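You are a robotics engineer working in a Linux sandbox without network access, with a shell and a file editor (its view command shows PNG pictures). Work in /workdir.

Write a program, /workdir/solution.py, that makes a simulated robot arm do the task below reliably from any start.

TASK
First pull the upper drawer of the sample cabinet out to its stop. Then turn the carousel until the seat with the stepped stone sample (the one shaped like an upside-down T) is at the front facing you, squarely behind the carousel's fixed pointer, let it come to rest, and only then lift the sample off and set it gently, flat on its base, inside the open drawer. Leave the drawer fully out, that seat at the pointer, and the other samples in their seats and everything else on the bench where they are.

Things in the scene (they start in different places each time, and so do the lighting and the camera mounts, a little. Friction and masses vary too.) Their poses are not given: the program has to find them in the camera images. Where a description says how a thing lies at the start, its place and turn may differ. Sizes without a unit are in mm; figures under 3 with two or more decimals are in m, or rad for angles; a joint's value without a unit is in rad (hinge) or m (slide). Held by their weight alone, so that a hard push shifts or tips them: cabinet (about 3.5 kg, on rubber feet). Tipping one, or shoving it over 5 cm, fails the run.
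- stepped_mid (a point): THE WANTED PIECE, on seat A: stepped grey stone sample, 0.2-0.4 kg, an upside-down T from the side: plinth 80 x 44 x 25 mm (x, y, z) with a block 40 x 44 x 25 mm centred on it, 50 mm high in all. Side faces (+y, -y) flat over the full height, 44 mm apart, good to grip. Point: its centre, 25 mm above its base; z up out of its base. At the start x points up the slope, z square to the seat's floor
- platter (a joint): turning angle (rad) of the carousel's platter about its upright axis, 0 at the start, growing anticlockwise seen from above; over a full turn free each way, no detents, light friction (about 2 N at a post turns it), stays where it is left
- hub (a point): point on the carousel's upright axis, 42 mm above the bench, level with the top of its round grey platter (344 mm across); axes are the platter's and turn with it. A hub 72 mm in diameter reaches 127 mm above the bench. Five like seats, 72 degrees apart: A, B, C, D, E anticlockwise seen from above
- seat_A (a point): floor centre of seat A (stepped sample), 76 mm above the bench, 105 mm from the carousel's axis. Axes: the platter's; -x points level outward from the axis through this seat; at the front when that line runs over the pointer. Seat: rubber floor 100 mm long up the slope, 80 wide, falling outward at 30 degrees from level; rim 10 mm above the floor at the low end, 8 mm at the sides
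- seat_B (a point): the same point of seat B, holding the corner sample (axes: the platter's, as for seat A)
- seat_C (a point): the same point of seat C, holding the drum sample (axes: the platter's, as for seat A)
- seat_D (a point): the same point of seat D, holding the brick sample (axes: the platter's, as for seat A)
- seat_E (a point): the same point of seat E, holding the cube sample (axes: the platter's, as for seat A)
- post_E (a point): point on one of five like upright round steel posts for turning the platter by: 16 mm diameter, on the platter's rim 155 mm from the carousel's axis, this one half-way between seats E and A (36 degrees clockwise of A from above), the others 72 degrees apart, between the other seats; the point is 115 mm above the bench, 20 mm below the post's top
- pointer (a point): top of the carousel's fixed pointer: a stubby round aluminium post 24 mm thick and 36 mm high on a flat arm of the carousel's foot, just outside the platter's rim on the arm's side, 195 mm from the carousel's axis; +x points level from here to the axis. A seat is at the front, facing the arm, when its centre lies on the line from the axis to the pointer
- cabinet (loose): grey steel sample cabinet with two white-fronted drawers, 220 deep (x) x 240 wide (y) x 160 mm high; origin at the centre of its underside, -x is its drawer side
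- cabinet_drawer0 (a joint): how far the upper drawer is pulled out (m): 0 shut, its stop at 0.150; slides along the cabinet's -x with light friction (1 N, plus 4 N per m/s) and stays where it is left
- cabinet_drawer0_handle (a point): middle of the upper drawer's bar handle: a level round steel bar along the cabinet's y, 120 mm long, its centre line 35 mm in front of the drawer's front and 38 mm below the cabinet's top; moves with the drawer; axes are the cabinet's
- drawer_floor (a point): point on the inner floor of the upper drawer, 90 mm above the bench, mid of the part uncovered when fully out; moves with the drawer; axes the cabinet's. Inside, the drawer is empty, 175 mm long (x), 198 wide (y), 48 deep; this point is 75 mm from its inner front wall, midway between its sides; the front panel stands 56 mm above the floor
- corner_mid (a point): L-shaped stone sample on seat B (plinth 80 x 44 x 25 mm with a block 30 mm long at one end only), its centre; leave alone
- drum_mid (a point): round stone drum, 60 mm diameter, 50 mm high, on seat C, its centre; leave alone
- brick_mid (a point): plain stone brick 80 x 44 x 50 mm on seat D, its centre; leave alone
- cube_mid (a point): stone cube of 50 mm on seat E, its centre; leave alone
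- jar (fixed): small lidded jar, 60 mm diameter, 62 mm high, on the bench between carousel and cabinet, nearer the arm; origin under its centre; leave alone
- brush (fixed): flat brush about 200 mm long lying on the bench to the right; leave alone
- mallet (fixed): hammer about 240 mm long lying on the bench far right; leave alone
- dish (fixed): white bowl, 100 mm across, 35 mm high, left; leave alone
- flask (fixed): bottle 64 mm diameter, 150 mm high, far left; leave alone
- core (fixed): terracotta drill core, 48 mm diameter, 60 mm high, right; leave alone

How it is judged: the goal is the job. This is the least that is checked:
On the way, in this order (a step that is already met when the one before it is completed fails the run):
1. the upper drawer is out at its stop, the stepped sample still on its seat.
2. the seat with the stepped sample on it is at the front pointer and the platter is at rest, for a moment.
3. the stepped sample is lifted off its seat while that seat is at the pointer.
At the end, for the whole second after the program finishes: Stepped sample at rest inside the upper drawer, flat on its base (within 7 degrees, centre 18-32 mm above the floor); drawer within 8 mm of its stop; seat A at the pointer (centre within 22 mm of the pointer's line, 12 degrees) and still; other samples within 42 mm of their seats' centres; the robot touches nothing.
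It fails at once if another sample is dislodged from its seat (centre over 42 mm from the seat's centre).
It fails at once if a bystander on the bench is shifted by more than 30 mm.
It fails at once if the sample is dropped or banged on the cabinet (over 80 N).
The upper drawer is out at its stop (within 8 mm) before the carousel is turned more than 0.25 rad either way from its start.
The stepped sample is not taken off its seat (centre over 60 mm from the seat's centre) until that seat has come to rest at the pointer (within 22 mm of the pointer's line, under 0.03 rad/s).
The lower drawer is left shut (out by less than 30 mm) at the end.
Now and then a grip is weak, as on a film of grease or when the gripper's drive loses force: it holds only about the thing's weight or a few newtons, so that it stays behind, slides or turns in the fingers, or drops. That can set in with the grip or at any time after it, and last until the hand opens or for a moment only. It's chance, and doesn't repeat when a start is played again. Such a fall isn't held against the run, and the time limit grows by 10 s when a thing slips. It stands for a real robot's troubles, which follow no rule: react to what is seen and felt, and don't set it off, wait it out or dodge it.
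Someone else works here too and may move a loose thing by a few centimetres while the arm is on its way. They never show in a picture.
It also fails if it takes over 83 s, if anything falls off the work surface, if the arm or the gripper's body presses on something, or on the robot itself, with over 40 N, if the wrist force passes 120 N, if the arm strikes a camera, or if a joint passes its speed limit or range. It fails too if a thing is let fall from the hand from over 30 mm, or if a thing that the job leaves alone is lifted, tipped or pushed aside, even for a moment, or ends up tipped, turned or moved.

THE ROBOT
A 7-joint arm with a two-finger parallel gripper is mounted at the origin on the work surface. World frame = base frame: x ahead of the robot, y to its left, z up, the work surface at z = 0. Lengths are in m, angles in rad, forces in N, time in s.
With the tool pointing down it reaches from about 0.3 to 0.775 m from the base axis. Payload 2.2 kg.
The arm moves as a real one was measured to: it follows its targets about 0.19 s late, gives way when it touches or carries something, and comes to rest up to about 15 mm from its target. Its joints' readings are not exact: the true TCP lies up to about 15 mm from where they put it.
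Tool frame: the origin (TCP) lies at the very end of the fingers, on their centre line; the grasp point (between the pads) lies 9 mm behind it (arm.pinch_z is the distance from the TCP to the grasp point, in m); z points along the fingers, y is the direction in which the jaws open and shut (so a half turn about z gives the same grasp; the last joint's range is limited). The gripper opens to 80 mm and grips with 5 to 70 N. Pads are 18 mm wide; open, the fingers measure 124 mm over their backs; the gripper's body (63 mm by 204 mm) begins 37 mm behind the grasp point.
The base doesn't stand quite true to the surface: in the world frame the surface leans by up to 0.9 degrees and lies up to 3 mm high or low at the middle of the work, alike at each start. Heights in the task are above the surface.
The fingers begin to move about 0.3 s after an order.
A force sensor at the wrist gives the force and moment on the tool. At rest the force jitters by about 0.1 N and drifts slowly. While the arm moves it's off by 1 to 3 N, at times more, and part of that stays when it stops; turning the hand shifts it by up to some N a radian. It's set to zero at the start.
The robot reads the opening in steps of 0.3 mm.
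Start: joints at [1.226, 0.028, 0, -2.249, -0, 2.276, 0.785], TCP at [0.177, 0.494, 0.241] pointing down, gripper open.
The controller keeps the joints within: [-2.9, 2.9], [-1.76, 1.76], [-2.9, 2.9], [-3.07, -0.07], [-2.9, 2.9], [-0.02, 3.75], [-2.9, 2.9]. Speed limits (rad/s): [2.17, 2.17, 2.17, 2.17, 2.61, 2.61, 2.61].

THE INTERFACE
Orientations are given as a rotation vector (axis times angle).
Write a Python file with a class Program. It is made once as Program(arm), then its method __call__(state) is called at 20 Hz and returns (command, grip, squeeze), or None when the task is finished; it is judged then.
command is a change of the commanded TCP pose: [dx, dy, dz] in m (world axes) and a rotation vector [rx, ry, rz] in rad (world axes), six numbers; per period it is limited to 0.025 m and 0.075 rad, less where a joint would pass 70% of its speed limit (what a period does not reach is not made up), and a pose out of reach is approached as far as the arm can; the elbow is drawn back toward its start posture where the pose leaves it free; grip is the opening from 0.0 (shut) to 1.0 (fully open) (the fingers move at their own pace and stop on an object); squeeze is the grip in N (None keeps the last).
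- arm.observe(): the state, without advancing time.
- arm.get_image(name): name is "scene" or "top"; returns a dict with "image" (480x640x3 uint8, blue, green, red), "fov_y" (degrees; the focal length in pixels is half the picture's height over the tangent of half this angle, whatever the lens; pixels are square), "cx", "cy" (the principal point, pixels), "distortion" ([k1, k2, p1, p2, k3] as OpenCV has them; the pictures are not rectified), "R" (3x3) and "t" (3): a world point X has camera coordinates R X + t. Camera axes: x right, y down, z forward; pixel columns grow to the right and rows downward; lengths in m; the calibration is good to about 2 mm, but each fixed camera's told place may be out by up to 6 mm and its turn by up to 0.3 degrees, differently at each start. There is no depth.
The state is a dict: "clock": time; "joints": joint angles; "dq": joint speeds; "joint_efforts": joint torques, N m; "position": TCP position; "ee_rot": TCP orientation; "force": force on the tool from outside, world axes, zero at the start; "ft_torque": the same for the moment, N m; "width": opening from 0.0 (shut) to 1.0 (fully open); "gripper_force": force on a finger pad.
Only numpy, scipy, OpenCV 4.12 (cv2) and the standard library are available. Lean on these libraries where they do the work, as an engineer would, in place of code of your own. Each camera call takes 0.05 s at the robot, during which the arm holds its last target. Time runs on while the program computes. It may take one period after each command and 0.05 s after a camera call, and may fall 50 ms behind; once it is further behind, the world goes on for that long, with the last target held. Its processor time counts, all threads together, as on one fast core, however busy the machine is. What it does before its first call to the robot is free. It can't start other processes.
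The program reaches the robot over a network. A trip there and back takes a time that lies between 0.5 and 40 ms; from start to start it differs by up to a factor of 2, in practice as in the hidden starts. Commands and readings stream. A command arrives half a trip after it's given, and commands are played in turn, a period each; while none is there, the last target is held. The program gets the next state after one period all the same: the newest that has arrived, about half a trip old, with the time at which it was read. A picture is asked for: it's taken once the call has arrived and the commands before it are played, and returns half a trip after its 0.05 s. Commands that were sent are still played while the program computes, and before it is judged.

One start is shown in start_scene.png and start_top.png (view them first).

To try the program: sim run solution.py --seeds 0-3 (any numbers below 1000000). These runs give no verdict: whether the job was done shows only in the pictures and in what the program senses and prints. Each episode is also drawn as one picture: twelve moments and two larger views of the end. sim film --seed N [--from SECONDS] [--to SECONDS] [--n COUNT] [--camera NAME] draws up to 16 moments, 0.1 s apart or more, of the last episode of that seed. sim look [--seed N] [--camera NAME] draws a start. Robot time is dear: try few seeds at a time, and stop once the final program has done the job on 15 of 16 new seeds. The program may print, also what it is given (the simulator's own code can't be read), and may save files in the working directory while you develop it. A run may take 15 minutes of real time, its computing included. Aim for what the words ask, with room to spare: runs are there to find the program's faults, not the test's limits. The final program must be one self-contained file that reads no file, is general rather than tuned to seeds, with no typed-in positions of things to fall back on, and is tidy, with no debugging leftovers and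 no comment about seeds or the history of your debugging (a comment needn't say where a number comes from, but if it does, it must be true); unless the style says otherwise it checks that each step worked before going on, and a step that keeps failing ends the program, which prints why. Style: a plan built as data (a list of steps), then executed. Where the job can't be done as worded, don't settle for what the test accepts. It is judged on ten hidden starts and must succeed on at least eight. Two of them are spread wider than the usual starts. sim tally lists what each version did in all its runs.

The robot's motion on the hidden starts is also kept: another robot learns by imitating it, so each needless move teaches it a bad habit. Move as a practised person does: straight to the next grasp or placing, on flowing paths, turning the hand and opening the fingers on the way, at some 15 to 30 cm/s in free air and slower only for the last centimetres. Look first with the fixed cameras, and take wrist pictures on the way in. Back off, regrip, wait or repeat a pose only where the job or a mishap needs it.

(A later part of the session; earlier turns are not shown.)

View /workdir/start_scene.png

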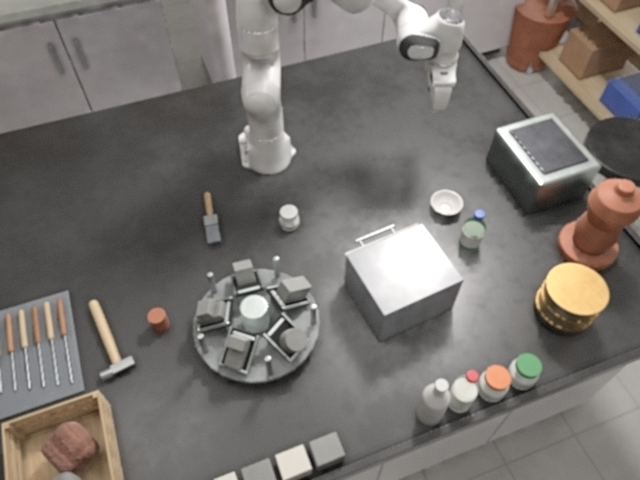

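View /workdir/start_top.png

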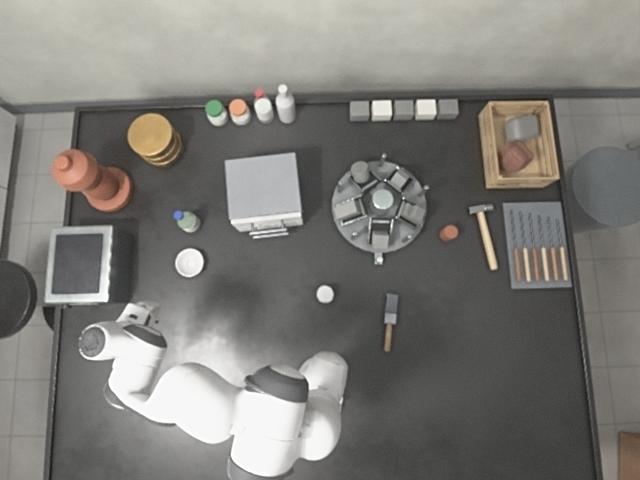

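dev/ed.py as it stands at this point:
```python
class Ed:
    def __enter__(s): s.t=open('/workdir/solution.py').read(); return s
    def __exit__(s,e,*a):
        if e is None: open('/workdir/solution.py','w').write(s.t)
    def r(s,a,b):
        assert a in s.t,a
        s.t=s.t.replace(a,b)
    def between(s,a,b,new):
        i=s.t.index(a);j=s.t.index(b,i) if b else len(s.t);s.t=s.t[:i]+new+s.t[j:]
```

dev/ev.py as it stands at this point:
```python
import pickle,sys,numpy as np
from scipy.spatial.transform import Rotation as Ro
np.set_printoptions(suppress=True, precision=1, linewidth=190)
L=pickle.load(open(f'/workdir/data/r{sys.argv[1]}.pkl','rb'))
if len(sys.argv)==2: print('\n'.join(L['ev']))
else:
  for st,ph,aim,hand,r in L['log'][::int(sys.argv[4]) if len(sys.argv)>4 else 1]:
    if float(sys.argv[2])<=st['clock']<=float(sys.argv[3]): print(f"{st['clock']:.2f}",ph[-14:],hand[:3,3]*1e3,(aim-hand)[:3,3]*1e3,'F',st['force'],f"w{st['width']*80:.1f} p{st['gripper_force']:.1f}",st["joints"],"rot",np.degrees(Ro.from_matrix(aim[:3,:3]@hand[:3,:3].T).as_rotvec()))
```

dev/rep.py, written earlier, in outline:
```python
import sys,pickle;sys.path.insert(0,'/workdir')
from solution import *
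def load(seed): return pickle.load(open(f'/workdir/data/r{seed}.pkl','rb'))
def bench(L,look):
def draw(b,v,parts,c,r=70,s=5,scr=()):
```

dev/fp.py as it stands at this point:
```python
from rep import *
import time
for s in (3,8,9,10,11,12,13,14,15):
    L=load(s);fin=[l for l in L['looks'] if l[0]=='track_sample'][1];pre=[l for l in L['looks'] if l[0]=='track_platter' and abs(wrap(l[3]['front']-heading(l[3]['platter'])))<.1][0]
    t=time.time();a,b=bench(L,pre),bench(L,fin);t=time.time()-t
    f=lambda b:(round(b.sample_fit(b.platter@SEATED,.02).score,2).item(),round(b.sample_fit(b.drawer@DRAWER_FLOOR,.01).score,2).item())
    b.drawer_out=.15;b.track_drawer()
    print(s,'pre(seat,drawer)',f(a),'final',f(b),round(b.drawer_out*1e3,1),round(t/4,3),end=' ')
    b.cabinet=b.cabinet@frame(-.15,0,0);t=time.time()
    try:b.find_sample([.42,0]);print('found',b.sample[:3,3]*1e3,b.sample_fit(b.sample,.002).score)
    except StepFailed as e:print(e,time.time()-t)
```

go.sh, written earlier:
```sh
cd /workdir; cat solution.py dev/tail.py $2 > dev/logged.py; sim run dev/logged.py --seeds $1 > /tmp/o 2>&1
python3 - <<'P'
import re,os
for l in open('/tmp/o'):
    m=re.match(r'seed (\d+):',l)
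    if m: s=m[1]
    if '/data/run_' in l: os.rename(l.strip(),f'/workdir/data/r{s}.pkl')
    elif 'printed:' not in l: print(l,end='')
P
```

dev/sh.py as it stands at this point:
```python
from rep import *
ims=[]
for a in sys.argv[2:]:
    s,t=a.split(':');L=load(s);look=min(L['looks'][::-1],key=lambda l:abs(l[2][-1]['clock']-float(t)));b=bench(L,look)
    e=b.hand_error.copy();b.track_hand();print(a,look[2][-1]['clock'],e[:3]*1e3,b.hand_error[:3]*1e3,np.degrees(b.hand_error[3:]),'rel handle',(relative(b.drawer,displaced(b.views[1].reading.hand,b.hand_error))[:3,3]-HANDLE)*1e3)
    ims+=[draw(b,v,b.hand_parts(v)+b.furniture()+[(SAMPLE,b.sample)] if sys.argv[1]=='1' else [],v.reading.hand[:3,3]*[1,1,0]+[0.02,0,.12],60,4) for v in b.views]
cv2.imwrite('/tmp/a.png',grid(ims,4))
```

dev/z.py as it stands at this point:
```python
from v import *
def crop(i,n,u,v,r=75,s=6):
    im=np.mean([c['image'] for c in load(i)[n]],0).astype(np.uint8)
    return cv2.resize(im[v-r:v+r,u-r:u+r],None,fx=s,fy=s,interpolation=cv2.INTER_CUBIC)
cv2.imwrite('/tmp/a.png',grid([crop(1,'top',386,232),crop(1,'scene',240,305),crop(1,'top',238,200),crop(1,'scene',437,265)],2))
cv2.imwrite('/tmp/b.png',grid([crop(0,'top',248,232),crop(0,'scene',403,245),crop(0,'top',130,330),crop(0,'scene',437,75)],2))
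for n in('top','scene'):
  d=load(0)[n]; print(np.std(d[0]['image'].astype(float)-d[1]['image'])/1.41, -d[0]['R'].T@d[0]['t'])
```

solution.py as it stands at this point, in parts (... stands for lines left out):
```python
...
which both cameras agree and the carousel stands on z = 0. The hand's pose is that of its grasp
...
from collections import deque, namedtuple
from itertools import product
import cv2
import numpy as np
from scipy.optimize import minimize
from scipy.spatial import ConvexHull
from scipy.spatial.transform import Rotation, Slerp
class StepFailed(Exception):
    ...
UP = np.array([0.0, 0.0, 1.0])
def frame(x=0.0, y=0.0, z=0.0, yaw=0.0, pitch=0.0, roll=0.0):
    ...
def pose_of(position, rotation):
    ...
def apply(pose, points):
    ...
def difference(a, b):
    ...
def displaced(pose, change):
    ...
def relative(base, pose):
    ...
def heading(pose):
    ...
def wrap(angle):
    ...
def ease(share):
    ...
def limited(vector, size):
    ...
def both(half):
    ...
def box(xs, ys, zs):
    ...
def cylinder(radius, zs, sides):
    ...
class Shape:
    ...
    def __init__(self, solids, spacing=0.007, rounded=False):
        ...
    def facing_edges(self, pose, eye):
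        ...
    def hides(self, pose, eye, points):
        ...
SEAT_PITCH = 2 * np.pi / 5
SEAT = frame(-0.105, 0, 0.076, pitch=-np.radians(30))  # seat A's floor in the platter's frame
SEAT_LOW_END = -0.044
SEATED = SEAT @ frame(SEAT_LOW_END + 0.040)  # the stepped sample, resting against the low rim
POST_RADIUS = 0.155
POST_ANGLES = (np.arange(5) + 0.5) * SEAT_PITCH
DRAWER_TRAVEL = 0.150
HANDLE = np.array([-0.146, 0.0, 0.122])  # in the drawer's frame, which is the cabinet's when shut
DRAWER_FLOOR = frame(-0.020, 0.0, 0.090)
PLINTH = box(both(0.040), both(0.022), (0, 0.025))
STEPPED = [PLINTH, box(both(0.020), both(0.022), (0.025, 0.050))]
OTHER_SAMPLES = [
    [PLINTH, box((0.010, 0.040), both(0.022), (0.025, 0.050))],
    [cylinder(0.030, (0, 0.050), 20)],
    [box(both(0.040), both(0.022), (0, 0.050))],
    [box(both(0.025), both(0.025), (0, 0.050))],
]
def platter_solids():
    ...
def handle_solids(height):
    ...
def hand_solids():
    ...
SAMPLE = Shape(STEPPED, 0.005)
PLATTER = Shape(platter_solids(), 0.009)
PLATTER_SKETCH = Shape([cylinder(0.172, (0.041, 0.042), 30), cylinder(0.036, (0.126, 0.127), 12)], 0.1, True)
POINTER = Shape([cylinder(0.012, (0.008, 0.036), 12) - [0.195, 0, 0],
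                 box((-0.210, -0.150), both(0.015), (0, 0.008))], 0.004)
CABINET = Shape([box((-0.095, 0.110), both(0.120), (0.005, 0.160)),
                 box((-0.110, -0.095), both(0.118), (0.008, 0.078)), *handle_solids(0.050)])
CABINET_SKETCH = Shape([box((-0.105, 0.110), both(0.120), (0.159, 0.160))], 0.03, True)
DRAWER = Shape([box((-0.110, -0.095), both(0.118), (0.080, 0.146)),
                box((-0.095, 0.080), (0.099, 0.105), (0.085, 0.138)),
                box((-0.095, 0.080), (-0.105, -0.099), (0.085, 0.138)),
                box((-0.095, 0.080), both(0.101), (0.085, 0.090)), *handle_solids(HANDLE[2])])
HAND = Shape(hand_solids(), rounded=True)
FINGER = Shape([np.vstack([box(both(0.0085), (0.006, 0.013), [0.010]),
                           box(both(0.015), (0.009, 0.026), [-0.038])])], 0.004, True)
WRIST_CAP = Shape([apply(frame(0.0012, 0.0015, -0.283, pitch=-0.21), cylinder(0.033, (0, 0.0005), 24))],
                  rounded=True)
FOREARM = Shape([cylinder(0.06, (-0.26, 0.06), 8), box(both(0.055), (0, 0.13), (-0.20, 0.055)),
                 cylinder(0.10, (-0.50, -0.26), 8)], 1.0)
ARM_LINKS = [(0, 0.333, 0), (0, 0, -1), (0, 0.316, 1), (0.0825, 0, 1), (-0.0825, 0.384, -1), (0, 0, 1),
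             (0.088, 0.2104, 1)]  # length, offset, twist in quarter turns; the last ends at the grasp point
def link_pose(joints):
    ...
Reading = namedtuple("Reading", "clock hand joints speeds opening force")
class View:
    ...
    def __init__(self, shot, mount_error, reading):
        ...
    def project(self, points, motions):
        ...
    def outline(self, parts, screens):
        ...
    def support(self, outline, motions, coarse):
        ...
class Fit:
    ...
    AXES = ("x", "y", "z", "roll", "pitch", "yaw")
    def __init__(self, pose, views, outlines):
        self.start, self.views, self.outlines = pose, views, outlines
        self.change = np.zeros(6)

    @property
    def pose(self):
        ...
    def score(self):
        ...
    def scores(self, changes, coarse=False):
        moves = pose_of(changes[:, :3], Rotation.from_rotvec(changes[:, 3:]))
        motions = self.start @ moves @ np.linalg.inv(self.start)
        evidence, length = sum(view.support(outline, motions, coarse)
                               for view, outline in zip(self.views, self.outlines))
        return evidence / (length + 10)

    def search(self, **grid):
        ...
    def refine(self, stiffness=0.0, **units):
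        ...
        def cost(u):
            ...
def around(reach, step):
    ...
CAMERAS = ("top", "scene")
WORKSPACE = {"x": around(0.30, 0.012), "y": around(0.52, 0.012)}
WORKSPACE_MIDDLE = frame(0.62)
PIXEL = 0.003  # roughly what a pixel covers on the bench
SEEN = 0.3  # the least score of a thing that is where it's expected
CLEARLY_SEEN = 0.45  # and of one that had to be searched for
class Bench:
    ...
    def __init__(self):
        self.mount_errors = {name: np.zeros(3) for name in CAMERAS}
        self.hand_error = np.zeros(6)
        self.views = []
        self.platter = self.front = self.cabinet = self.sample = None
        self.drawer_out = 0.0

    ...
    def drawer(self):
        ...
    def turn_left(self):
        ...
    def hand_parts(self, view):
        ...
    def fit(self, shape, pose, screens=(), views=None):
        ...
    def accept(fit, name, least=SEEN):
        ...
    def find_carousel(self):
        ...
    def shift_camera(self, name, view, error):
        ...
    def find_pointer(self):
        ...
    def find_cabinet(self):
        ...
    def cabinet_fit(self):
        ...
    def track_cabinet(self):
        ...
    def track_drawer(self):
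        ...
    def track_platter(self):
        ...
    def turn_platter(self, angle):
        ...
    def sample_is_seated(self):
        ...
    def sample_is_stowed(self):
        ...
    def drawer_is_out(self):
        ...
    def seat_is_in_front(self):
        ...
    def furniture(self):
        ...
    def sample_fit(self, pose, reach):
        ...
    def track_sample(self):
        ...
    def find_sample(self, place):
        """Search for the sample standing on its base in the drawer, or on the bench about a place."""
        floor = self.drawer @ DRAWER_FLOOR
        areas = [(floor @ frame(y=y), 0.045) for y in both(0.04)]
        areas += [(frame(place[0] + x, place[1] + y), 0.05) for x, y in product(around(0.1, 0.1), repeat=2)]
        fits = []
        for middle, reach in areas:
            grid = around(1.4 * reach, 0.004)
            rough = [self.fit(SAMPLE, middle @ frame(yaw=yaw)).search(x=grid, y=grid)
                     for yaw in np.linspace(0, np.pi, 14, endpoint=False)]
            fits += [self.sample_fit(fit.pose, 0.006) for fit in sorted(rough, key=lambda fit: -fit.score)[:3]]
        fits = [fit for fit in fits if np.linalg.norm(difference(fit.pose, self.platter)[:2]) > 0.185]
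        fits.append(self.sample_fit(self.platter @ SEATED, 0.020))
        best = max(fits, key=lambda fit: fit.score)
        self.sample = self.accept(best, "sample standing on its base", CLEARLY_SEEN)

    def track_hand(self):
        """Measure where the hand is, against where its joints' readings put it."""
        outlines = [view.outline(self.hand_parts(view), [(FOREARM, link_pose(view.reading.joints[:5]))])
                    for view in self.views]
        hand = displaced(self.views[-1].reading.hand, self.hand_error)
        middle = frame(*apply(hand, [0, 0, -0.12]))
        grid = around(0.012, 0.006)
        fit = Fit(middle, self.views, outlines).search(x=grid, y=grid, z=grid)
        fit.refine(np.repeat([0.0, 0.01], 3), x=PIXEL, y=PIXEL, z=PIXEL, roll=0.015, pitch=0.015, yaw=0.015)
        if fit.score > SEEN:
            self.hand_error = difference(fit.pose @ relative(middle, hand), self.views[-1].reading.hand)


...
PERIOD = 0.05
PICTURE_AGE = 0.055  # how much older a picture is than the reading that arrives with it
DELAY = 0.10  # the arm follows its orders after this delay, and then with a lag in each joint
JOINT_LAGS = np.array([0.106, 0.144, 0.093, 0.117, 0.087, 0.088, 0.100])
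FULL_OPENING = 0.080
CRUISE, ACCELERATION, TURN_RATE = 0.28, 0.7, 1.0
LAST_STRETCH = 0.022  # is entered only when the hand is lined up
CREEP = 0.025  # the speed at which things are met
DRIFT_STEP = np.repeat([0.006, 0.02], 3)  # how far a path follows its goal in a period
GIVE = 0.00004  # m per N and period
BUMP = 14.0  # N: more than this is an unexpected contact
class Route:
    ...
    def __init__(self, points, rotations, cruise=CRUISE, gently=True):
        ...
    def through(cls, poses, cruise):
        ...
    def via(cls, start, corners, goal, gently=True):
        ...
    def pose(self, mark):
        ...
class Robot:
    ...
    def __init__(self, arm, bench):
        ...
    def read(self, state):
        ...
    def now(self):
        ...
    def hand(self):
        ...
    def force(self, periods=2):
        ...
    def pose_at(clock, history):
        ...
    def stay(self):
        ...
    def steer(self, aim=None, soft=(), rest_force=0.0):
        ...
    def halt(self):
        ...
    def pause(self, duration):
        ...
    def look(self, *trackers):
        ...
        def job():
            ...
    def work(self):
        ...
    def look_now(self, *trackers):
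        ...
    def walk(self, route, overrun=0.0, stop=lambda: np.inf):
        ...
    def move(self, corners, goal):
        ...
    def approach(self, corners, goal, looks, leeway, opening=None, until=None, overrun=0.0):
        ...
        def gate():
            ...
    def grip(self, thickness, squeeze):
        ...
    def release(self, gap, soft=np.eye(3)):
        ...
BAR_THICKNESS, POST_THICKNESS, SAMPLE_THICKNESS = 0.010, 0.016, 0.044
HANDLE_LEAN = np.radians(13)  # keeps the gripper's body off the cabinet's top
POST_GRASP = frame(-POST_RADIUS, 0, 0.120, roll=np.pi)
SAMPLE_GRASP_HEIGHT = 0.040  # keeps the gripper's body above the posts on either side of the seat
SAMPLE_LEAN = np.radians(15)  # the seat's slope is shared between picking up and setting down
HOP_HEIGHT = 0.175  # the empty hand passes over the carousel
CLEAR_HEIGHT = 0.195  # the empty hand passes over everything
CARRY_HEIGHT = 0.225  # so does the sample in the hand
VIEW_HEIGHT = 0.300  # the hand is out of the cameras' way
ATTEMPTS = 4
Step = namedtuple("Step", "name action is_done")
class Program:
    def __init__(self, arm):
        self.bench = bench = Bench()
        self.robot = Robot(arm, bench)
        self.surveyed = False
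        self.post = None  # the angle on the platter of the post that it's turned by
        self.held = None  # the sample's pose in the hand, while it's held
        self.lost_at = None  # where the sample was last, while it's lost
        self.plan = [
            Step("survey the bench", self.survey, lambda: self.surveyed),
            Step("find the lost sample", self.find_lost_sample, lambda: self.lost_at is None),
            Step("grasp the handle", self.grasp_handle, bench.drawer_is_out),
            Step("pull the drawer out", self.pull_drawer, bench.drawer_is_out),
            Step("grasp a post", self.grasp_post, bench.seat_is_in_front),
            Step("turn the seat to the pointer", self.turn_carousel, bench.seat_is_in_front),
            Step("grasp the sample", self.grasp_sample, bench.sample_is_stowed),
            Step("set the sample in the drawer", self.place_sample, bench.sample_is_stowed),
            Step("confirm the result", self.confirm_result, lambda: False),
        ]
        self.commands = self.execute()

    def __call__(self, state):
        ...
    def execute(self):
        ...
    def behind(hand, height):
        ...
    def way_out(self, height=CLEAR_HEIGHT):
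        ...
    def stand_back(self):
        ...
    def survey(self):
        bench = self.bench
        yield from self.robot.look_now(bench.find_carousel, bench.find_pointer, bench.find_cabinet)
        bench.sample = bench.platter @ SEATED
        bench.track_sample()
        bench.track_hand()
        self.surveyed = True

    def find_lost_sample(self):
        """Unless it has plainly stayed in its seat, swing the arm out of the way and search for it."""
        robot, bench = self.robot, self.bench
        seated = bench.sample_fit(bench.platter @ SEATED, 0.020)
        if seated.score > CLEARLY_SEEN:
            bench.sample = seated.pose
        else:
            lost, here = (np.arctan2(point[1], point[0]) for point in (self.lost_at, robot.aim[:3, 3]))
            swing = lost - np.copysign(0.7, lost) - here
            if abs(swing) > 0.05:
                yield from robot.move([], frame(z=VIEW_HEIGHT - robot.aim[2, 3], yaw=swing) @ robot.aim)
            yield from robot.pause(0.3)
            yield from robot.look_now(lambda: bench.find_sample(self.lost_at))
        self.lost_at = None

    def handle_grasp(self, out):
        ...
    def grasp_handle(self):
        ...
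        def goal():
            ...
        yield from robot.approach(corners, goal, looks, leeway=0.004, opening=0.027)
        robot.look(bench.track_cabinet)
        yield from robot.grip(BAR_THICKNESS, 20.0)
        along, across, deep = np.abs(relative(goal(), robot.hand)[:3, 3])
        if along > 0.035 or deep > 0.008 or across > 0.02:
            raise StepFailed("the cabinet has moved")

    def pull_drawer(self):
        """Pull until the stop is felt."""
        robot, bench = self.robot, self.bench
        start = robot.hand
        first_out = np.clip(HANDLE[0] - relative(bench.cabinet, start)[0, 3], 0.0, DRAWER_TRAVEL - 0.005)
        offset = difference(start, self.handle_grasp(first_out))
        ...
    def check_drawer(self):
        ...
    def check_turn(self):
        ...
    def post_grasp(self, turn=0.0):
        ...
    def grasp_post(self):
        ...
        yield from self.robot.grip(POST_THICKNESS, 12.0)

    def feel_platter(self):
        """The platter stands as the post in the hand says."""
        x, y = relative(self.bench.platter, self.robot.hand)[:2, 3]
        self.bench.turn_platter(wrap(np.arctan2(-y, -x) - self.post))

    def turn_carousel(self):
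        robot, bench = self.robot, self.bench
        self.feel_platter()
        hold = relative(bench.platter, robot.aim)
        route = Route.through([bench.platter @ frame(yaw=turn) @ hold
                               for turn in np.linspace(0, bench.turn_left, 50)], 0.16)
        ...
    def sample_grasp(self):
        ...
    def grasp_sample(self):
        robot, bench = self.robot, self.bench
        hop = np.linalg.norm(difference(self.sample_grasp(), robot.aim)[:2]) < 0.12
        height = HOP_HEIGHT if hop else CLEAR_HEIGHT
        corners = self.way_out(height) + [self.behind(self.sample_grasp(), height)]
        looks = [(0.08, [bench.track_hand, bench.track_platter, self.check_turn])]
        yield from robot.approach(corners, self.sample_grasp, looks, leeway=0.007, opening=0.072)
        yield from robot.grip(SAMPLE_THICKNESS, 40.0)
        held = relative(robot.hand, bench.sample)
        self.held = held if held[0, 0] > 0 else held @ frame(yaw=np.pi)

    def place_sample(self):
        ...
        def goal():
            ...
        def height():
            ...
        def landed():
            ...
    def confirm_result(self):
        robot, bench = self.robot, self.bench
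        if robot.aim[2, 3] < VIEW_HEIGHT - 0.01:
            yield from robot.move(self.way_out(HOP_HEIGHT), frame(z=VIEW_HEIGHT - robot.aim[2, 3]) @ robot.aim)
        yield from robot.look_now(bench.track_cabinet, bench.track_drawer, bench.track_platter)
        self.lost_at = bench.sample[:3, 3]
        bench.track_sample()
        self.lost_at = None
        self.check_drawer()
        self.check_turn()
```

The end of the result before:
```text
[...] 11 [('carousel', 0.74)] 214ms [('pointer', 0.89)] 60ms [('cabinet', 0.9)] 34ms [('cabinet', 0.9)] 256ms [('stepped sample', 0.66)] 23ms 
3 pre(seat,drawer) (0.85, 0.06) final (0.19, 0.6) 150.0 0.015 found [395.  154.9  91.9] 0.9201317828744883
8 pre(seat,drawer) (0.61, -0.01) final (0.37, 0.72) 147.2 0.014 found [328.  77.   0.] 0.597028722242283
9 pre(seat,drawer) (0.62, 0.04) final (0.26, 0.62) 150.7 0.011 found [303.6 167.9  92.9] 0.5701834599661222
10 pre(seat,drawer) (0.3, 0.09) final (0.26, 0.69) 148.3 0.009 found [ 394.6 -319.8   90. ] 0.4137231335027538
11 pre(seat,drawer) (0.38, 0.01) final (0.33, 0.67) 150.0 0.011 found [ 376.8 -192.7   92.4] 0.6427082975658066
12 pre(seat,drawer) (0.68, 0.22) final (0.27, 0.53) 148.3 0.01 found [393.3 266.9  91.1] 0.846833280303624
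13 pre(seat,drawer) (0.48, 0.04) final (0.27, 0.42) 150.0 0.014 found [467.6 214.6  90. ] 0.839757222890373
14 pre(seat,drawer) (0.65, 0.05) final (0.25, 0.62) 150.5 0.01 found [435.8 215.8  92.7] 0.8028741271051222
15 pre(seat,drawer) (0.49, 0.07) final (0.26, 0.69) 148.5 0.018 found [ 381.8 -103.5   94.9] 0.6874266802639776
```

```bash
cd /workdir; PYTHONPATH=dev python3 - <<'E'
from ed import Ed
with Ed() as e:
    e.r("        return evidence / (length + 10)","        return evidence / np.maximum(length, self.least_length)")
    e.r("        self.change = np.zeros(6)\n\n    @property","        self.change = np.zeros(6)\n        self.least_length = 40.0  # pixels; a shorter outline can't score fully\n\n    @property")
    e.between("        fits = []\n        for middle, reach","    def track_hand",'''        fits = []
        for middle, reach in areas:
            grid = around(1.4 * reach, 0.004)
            rough = [self.fit(SAMPLE, middle @ frame(yaw=yaw)).search(x=grid, y=grid)
                     for yaw in np.linspace(0, np.pi, 14, endpoint=False)]
            rough = [self.fit(SAMPLE, fit.pose, self.furniture()) for fit in rough
                     if np.linalg.norm(difference(fit.pose, self.platter)[:2]) > 0.185]
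            fits += [self.sample_fit(fit.pose, 0.006) for fit in sorted(rough, key=self.novelty)[-2:]]
        best = max([*fits, self.sample_fit(self.platter @ SEATED, 0.020)], key=self.novelty)
        self.sample = self.accept(best, "sample standing on its base", CLEARLY_SEEN)

    def novelty(self, fit):
        """A sample fit's score, marked down if little of it shows or its edges were there at the start."""
        before = Fit(fit.start, self.first_views, fit.outlines)
        before.change = fit.change
        before.least_length = fit.least_length = 200.0
        return fit.score - 0.5 * max(before.score, 0.0)

''')
    e.r("        self.views = []\n","        self.views = self.first_views = []\n")
    e.r("        bench.sample = bench.platter @ SEATED\n","        bench.first_views, bench.sample = bench.views, bench.platter @ SEATED\n")
    e.r("        if seated.score > CLEARLY_SEEN:","        if seated.score > CLEARLY_SEEN and np.linalg.norm(self.lost_at - seated.pose[:3, 3]) < 0.16:")
E
cat > dev/inj.py <<'E'

_Q=Program
class Program(_Q):
    t0=None; mode=None
    def __call__(s,st):
        r=super().__call__(st); b=s.bench
        if r is None or not s.surveyed: return r
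        if s.mode is None: s.mode=MODES[int(np.argmin([abs(b.platter[1,3]-y) for y in (.240,-.252,.313,-.288,.180,-.191,.193,-.084)]))]
        h=s.robot.hand[:3,3]
        if s.t0 is None:
            car=s.held is not None
            go={'seat':car,'bench':car and abs(h[1]-b.platter[1,3])>.08,'drawer':car and abs(h[1]-b.drawer[1,3])<.08,'handle':s.last=='pull_drawer' and b.drawer_out>.02,'post':s.last=='turn_carousel'}[s.mode]
            if go: s.t0=st['clock']; print('inject',s.mode,s.t0)
        elif st['clock']<s.t0+(.5 if s.mode=='seat' else .25): return r[0],{'handle':.3,'post':.4}.get(s.mode,.6),r[2]
        return r
MODES=['seat','bench','drawer','bench','seat','bench','handle','post']
E
bash dev/go.sh 0-3 dev/inj.py; for s in 0 1 2 3; do python3 dev/ev.py $s | grep "find_sample\|track_sample"|cut -c1-200; done
```

```text
seed 0: ran (33.69 s, 2.6 s of it while the program computed)
  peaks (forces smoothed over 0.04 s; joint_speed as a share of its limit): {'wrist_N': 11.37, 'joint_speed': 0.55}
    inject seat 16.9833
    17.9 s: could not set the sample in the drawer: the sample slipped out of the fingers
    Done: the sample is in the open drawer and its seat is at the pointer.
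seed 1: ran (24.65 s, 2.73 s of it while the program computed)
  peaks (forces smoothed over 0.04 s; joint_speed as a share of its limit): {'wrist_N': 9.47, 'joint_speed': 0.68}
    inject bench 16.175
    16.9 s: could not set the sample in the drawer: the sample slipped out of the fingers
    Done: the sample is in the open drawer and its seat is at the pointer.
seed 2: ran (31.13 s, 2.61 s of it while the program computed)
  peaks (forces smoothed over 0.04 s; joint_speed as a share of its limit): {'wrist_N': 29.49, 'joint_speed': 0.62}; upsets: ['cabinet was moved 19 mm at 4.4 s']
    5.5 s: could not grasp the handle: the fingers closed to 1 mm, not 10
    inject drawer 22.3583
    23.1 s: could not set the sample in the drawer: the sample slipped out of the fingers
    Done: the sample is in the open drawer and its seat is at the pointer.
seed 3: ran (34.01 s, 9.32 s of it while the program computed)
  peaks (forces smoothed over 0.04 s; joint_speed as a share of its limit): {'wrist_N': 9.32, 'joint_speed': 0.68}; upsets: ['cabinet was moved 25 mm at 2.5 s']
    inject bench 16.675
    17.4 s: could not set the sample in the drawer: the sample slipped out of the fingers
    20.5 s: could not find the lost sample: can't make out the sample standing on its base (score 0.39)
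    23.8 s: could not find the lost sample: can't make out the sample standing on its base (score 0.37)
    26.9 s: could not find the lost sample: can't make out the sample standing on its base (score 0.37)
    30.3 s: could not find the lost sample: can't make out the sample standing on its base (score 0.37)
    Giving up: 4 attempts to find the lost sample failed.
seed 0 drawn, picture: /workdir/pics/film_33_0.png
seed 1 drawn, picture: /workdir/pics/film_33_1.png
seed 2 drawn, picture: /workdir/pics/film_33_2.png
seed 3 drawn, picture: /workdir/pics/film_33_3.png
4 run
 0.23 track_sample (array([524.7, 130. ,  72.6,  84.6]), array([-2.8,  1.1, -0. , -0.2]), array([0.5, 0. , 0.9])) [('stepped sample', 0.47)] 22ms
20.98 find_sample (array([428. , 256.3,  73.7, -10.5]), array([-0.5,  4.7,  0. , -4. ]), array([0.5, 0. , 0.9])) [('sample standing on its base', 0.5)] 2788ms
32.18 track_sample (array([ 561.9, -282.8,   90. ,    3.5]), array([ 3.5,  2.9,  0. , -0.4]), array([0., 0., 1.])) [('stepped sample', 0.69)] 18ms
 0.22 track_sample (array([ 490.3, -348.8,   74.8,   63.5]), array([ 1.7,  0.5,  0. , -1.1]), array([0.5, 0. , 0.9])) [('stepped sample', 0.47)] 23ms
20.34 find_sample (array([426.9, 207.1,  92.6,   2.2]), array([-53.6, -73.1,   0. ,   3.9]), array([0., 0., 1.])) [('sample standing on its base', 0.45)] 3303ms
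23.13 track_sample (array([427. , 205.9,  92.6,   1.6]), array([-53.3, -74.6,   0. ,   3.4]), array([0., 0., 1.])) [('stepped sample', 0.51)] 23ms
 0.23 track_sample (array([511.7, 222.5,  74.1,  55.5]), array([ 0.3,  0.9, -0. , -1.3]), array([0.5, 0. , 0.9])) [('stepped sample', 0.59)] 26ms
26.99 find_sample (array([ 525.4, -228.4,   91.9,  143.8]), array([ -6.2, -30.6,   0. , 151.3]), array([0., 0., 1.])) [('sample standing on its base', 0.63)] 3350ms
29.62 track_sample (array([ 525.2, -228.6,   91.9,  144.8]), array([ -6.9, -31.5,  -0. , 152.5]), array([0., 0., 1.])) [('stepped sample', 0.65)] 24ms
 0.23 track_sample (array([ 464.9, -387.8,   73.2,   64. ]), array([-1.7,  0.9,  0. , -1.2]), array([0.5, 0. , 0.9])) [('stepped sample', 0.66)] 16ms
20.43 find_sample (array([ 401.6, -291.1,   73.2,    0.6]), array([-1.7,  0.9, -0. , -1.2]), array([0.5, 0. , 0.9])) [('sample standing on its base', 0.39)] 3329ms
23.71 find_sample (array([ 401.6, -291.1,   73.2,    0.6]), array([-1.7,  0.9, -0. , -1.2]), array([0.5, 0. , 0.9])) [('sample standing on its base', 0.37)] 3209ms
26.82 find_sample (array([ 401.6, -291.1,   73.2,    0.6]), array([-1.7,  0.9, -0. , -1.2]), array([0.5, 0. , 0.9])) [('sample standing on its base', 0.37)] 3316ms
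30.22 find_sample (array([ 401.6, -291.1,   73.2,    0.6]), array([-1.7,  0.9, -0. , -1.2]), array([0.5, 0. , 0.9])) [('sample standing on its base', 0.37)] 3216ms
```

```bash
cd /workdir; cat > dev/end.py <<'E'
from rep import *
ims=[]
for s in sys.argv[1:]:
    L=load(s);b=bench(L,L['looks'][-1]);c=(b.platter[:3,3]+b.drawer[:3,3])/2+[-.02,0,.08]
    for v in b.views:
        im=draw(b,v,[],c,160,2)[120:520].copy();cv2.putText(im,s,(5,25),0,.9,(0,255,255),2);ims.append(im)
cv2.imwrite('/tmp/a.png',grid(ims,2))
E
python3 dev/end.py 0 1 2 3
```

View /tmp/a.png

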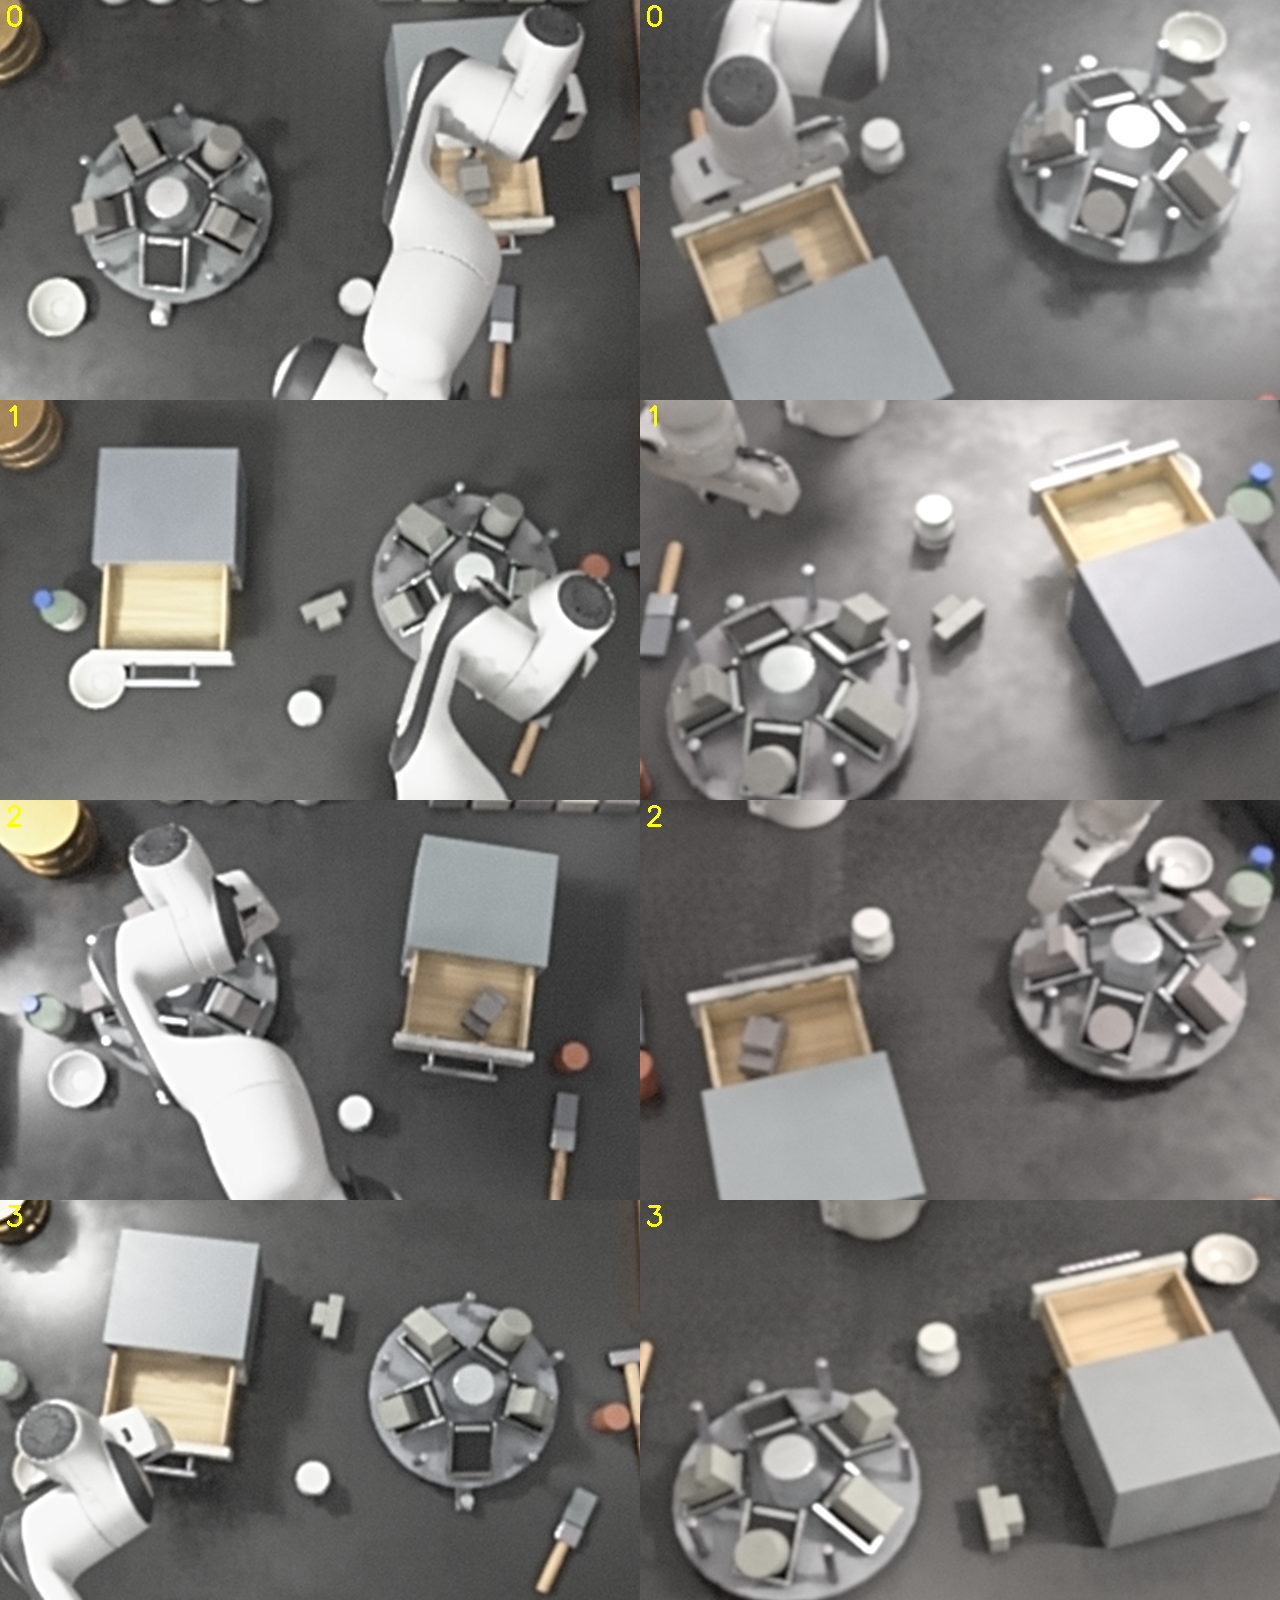

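```bash
cd /workdir; export OMP_NUM_THREADS=1 OPENBLAS_NUM_THREADS=1; PYTHONPATH=dev python3 - <<'E'
from ed import Ed
with Ed() as e:
    e.r("""for fit in rough
                     if np.linalg.norm(difference(fit.pose, self.platter)[:2]) > 0.185]
""","for fit in rough if self.has_room(fit.pose)]\n")
    e.r("""        best = max([*fits, self.sample_fit(self.platter @ SEATED, 0.020)], key=self.novelty)
""","""        fits = [fit for fit in fits if self.has_room(fit.pose) and self.novelty(fit) > CLEARLY_SEEN]
        best = max([*fits, self.sample_fit(self.platter @ SEATED, 0.020)], key=self.novelty)
""")
    e.r("    def novelty(self, fit):",'''    def has_room(self, sample):
        """Whether the sample could stand so: between the drawer's walls, or on the bench off the platter."""
        corners = apply(sample, PLINTH)
        if sample[2, 3] > DRAWER_FLOOR[2, 3] / 2:
            x, y, _ = apply(np.linalg.inv(self.drawer @ DRAWER_FLOOR), corners).T
            return x.min() > -0.075 - PIXEL and np.abs(y).max() < 0.099 + PIXEL
        return np.linalg.norm(corners[:, :2] - self.platter[:2, 3], axis=1).min() > 0.15

    def novelty(self, fit):''')
    e.between("        seated = bench.sample_fit(","            bench.sample = seated",'''        seated = bench.sample_fit(bench.platter @ SEATED, 0.010)
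        if seated.score > SEEN and np.linalg.norm(self.lost_at - seated.pose[:3, 3]) < 0.13:
''')
    e.r("""        yield from robot.grip(SAMPLE_THICKNESS, 40.0)
        held = relative(robot.hand, bench.sample)
""","""        self.lost_at = bench.sample[:3, 3]  # until the fingers confirm it
        yield from robot.grip(SAMPLE_THICKNESS, 40.0)
        self.lost_at, held = None, relative(robot.hand, bench.sample)
""")
    e.r("        self.lost_at = bench.sample[:3, 3]\n","        self.lost_at = bench.sample[:3, 3]  # until the pictures confirm it\n")
E
cat > dev/fp.py <<'E'
from rep import *
for s in (0,1,2,3,8,9,10,11,12,13,14,15):
    L=load(s);l=[l for l in L['looks'] if l[0]=='find_sample'] or L['looks'][-1:]
    b=bench(L,l[0]);b.first_views=bench(L,L['looks'][4]).views
    try:b.find_sample([.42,0]);print(s,'found',b.sample[:3,3]*1e3,l[0][3]['sample'][:3,3]*1e3,b.sample_is_stowed())
    except StepFailed as e:print(s,e)
E
python3 dev/fp.py; python3 dev/ev.py 2 | sed -n 8,24p | cut -c1-120;  python3 dev/ev.py 2 4 5.8 1 | cut -c1-110
cat > dev/sp.py <<'E'
from rep import *
im=np.full((200*len(sys.argv[1:]),1600,3),255,np.uint8)
for k,s in enumerate(sys.argv[1:]):
    g=load(s)['log'];t=np.array([l[0]['clock'] for l in g]);p=np.array([l[0]['position'] for l in g]);v=np.linalg.norm(np.diff(p,axis=0),axis=1)/np.diff(t)
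    for y in(0,.1,.2,.3):cv2.line(im,(0,int(200*k+190-y*500)),(1600,int(200*k+190-y*500)),(210,)*3)
    cv2.polylines(im,[np.c_[t[1:]*60,200*k+190-v*500].astype(np.int32)],False,(200,0,0),1,cv2.LINE_AA)
    for a,b in zip(g,g[1:]):
        if a[1]!=b[1]: x=int(b[0]['clock']*60);cv2.line(im,(x,200*k+15),(x,200*k+190),(0,0,200));cv2.putText(im,b[1].split('/')[-1][:4],(x,200*k+12),0,.4,(0,0,0))
cv2.imwrite('/tmp/b.png',im)
E
python3 dev/sp.py 0 1 2 3 12 14
```

View /tmp/b.png

```text
0 found [428.  256.3  73.7] [428.  256.3  73.7] False
1 can't make out the sample standing on its base (score 0.20)
2 found [ 525.4 -228.4   91.9] [ 525.4 -228.4   91.9] True
3 can't make out the sample standing on its base (score 0.22)
8 found [558.2 -96.1  93. ] [558.2 -95.9  93. ] True
9 found [463.6 137.3  92.9] [463.7 137.2  92.9] True
10 found [ 506.1 -291.5   90. ] [ 506.6 -292.    90. ] True
11 found [ 468.4 -107.6   92.4] [ 468.5 -107.5   92.4] True
12 found [478.4 339.4  91.1] [478.4 339.7  91.1] True
13 found [563.4 280.9  90. ] [551.1 291.   90. ] True
14 found [580.5 164.9  92.7] [580.7 165.   92.7] True
15 found [ 529.  -244.7   94.9] [ 529.  -247.5   94.9] True
 0.72 == grasp_handle/approach hand [178.5 493.  250.   70.3] F [-0.1  0.  -0.3] w 80.0 pad 0.0
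 3.40 track_cabinet [ 687.6 -211.7    1.9   -7.7] [('cabinet', 0.93)] 19ms
 3.40 track_hand [1.6 2.6 0.8 0.5 0.3 0.1] [] 14ms
 4.03 track_cabinet [ 687.5 -211.5    1.9   -7.8] [('cabinet', 0.99)] 19ms
 4.03 track_hand [2.  1.5 0.  0.3 0.1 0. ] [] 10ms
 4.68 == grasp_handle/grip hand [ 541.2 -189.7  134.    81.8] F [-0.1 -0.4  0.5] w 26.9 pad 0.0
 4.92 track_cabinet [ 704.3 -220.7    1.9   -7.8] [('cabinet', 0.94)] 51ms
 5.47 == stand_back/release hand [ 553.2 -191.6  136.3   81.8] F [-7.1  3.1 19.5] w 0.5 pad 10.3
 5.92 == stand_back/move hand [ 548.9 -191.2  135.    82.5] F [-17.8   5.9  23.8] w 10.3 pad 15.0
 6.62 == stand_back/look_now hand [ 545.4 -191.7  175.9   82.5] F [ 0.1 -0.9  0. ] w 14.6 pad 0.0
 6.85 track_hand [2.9 1.3 0.2 0.4 0.  0. ] [] 12ms
 6.85 track_cabinet [ 704.1 -220.5    1.9   -7.7] [('cabinet', 0.98)] 22ms
 6.85 track_drawer 1.5 [('drawer', 0.93)] 6ms
 6.85 track_platter -64.5 [('platter', 0.71)] 18ms
 7.10 == grasp_handle/approach hand [ 534.3 -188.8  187.6   82.5] F [-0.3 -0.1  0. ] w 14.6 pad 0.0
 7.33 track_cabinet [ 704.8 -220.7    1.9   -7.7] [('cabinet', 1.07)] 22ms
 7.33 track_hand [2.9 1.3 0.2 0.4 0.  0. ] [] 7ms
4.08 andle/approach [ 527.1 -186.1  181.9] [ 10.4  -4.1 -33. ] F [ 0.7 -0.8 -0.4] w26.9 p0.0 [ 0.3  0.2 -0.6 -
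4.13 andle/approach [ 529.4 -186.   174.3] [  8.8  -4.3 -28.9] F [-0.1 -0.3 -0.5] w26.9 p0.0 [ 0.2  0.2 -0.6 -
4.18 andle/approach [ 531.3 -185.8  167.8] [  7.1  -4.5 -23.1] F [-0.8  0.3  0.2] w26.9 p0.0 [ 0.2  0.2 -0.5 -
4.23 andle/approach [ 533.1 -185.6  162. ] [  5.9  -4.9 -20.4] F [-0.1  0.3 -0. ] w26.9 p0.0 [ 0.2  0.3 -0.5 -
4.28 andle/approach [ 534.6 -185.6  156.8] [  5.2  -5.1 -18.6] F [ 0.7  0.5 -0.2] w26.9 p0.0 [ 0.2  0.3 -0.5 -
4.33 andle/approach [ 535.7 -186.   152.4] [  4.8  -4.9 -17.3] F [ 0.8  0.1 -0.5] w26.9 p0.0 [ 0.2  0.3 -0.5 -
4.38 andle/approach [ 536.6 -186.6  149. ] [  4.4  -4.5 -16.5] F [ 0.   0.  -0.1] w26.9 p0.0 [ 0.2  0.3 -0.5 -
4.43 andle/approach [ 537.4 -187.2  146.2] [  4.1  -4.1 -16. ] F [0.1 0.1 0. ] w26.9 p0.0 [ 0.2  0.3 -0.5 -2.3
4.48 andle/approach [ 538.2 -187.8  143.8] [  3.7  -3.6 -15.6] F [-0.2  0.2  0.4] w26.9 p0.0 [ 0.1  0.3 -0.4 -
4.53 andle/approach [ 538.9 -188.4  141.6] [  3.4  -3.2 -15.2] F [-0.4  0.1  0.5] w26.9 p0.0 [ 0.1  0.3 -0.4 -
4.58 andle/approach [ 539.6 -188.9  139.5] [  3.1  -2.8 -14.6] F [-0.   0.1  0.5] w26.9 p0.0 [ 0.1  0.3 -0.4 -
4.63 andle/approach [ 540.1 -189.3  137.5] [  2.8  -2.5 -13.6] F [ 0.  -0.1  0.3] w26.9 p0.0 [ 0.1  0.3 -0.4 -
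4.68 sp_handle/grip [ 541.2 -189.7  134. ] [  1.6  -2.  -10.2] F [-0.1 -0.4  0.5] w26.9 p0.0 [ 0.1  0.3 -0.4 -
4.80 sp_handle/grip [ 541.3 -189.8  134.3] [  1.6  -1.9 -10.4] F [-9.8  3.7  9.8] w26.9 p6.3 [ 0.1  0.3 -0.4 -
4.85 sp_handle/grip [ 541.2 -189.8  134.1] [  1.7  -1.9 -10.2] F [-10.    3.5  11.1] w26.9 p7.1 [ 0.1  0.3 -0.
4.97 sp_handle/grip [ 541.2 -189.8  134. ] [  1.7  -1.9 -10.2] F [-10.6   3.3  12.9] w26.9 p7.9 [ 0.   0.3 -0.
5.02 sp_handle/grip [ 541.2 -189.8  134. ] [  1.7  -1.9 -10.1] F [-10.9   3.6  12.6] w26.9 p7.9 [ 0.   0.3 -0.
5.07 sp_handle/grip [ 541.2 -189.8  133.9] [  1.7  -2.  -10.1] F [-9.9  2.9 13.3] w26.7 p8.0 [ 0.   0.3 -0.3 -
5.12 sp_handle/grip [ 542.1 -189.9  134.3] [  0.8  -1.9 -10.4] F [-2.7  0.2  7.4] w24.1 p3.8 [ 0.   0.3 -0.3 -
5.17 sp_handle/grip [ 543.8 -190.1  134.7] [ -0.9  -1.7 -10.8] F [-0.7 -0.1  6.8] w20.1 p3.2 [ 0.   0.3 -0.3 -
5.22 sp_handle/grip [ 546.  -190.4  135. ] [ -3.1  -1.4 -11.1] F [-1.7  0.3  9.8] w15.3 p4.9 [ 0.   0.3 -0.3 -
5.27 sp_handle/grip [ 548.3 -190.7  135.5] [ -5.4  -1.  -11.6] F [-0.5  0.3 10.8] w10.6 p5.0 [ 0.   0.3 -0.3 -
5.32 sp_handle/grip [ 550.5 -191.1  136. ] [ -7.6  -0.7 -12.1] F [ 0.6  0.5 10.4] w5.8 p4.9 [ 0.   0.3 -0.3 -2
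5.37 sp_handle/grip [ 552.3 -191.3  136.3] [ -9.5  -0.4 -12.5] F [-3.3  1.2 14.2] w2.0 p7.3 [ 0.   0.3 -0.3 -2
5.42 sp_handle/grip [ 553.  -191.5  136.4] [-10.1  -0.3 -12.5] F [-4.3  2.  15.3] w0.8 p7.6 [-0.   0.3 -0.3 -2
5.47 d_back/release [ 553.2 -191.6  136.3] [0. 0. 0.] F [-7.1  3.1 19.5] w0.5 p10.3 [-0.   0.3 -0.3 -2.3  0.3 
5.52 d_back/release [ 553.2 -191.6  136.2] [-0.   0.   0.1] F [-8.6  3.4 21.1] w0.5 p11.2 [-0.   0.3 -0.3 -2.3
5.57 d_back/release [ 553.2 -191.6  136.2] [-0.   0.1  0.1] F [-8.8  3.6 21.3] w0.5 p11.5 [-0.   0.3 -0.3 -2.3
5.62 d_back/release [ 553.2 -191.7  136.2] [-0.1  0.1  0.1] F [-9.1  3.7 21.4] w0.5 p11.5 [-0.   0.3 -0.3 -2.3
5.67 d_back/release [ 553.2 -191.7  136.2] [-0.1  0.1  0.1] F [-9.2  3.7 21.2] w0.5 p11.7 [-0.   0.3 -0.3 -2.3
5.72 d_back/release [ 553.3 -191.7  136.2] [-0.1  0.1  0.1] F [-9.6  3.9 21.6] w0.5 p11.8 [-0.   0.3 -0.3 -2.3
5.77 d_back/release [ 553.3 -191.7  136.2] [-0.1  0.2  0.1] F [-10.    3.9  21.9] w0.5 p12.0 [-0.   0.3 -0.3 -
```

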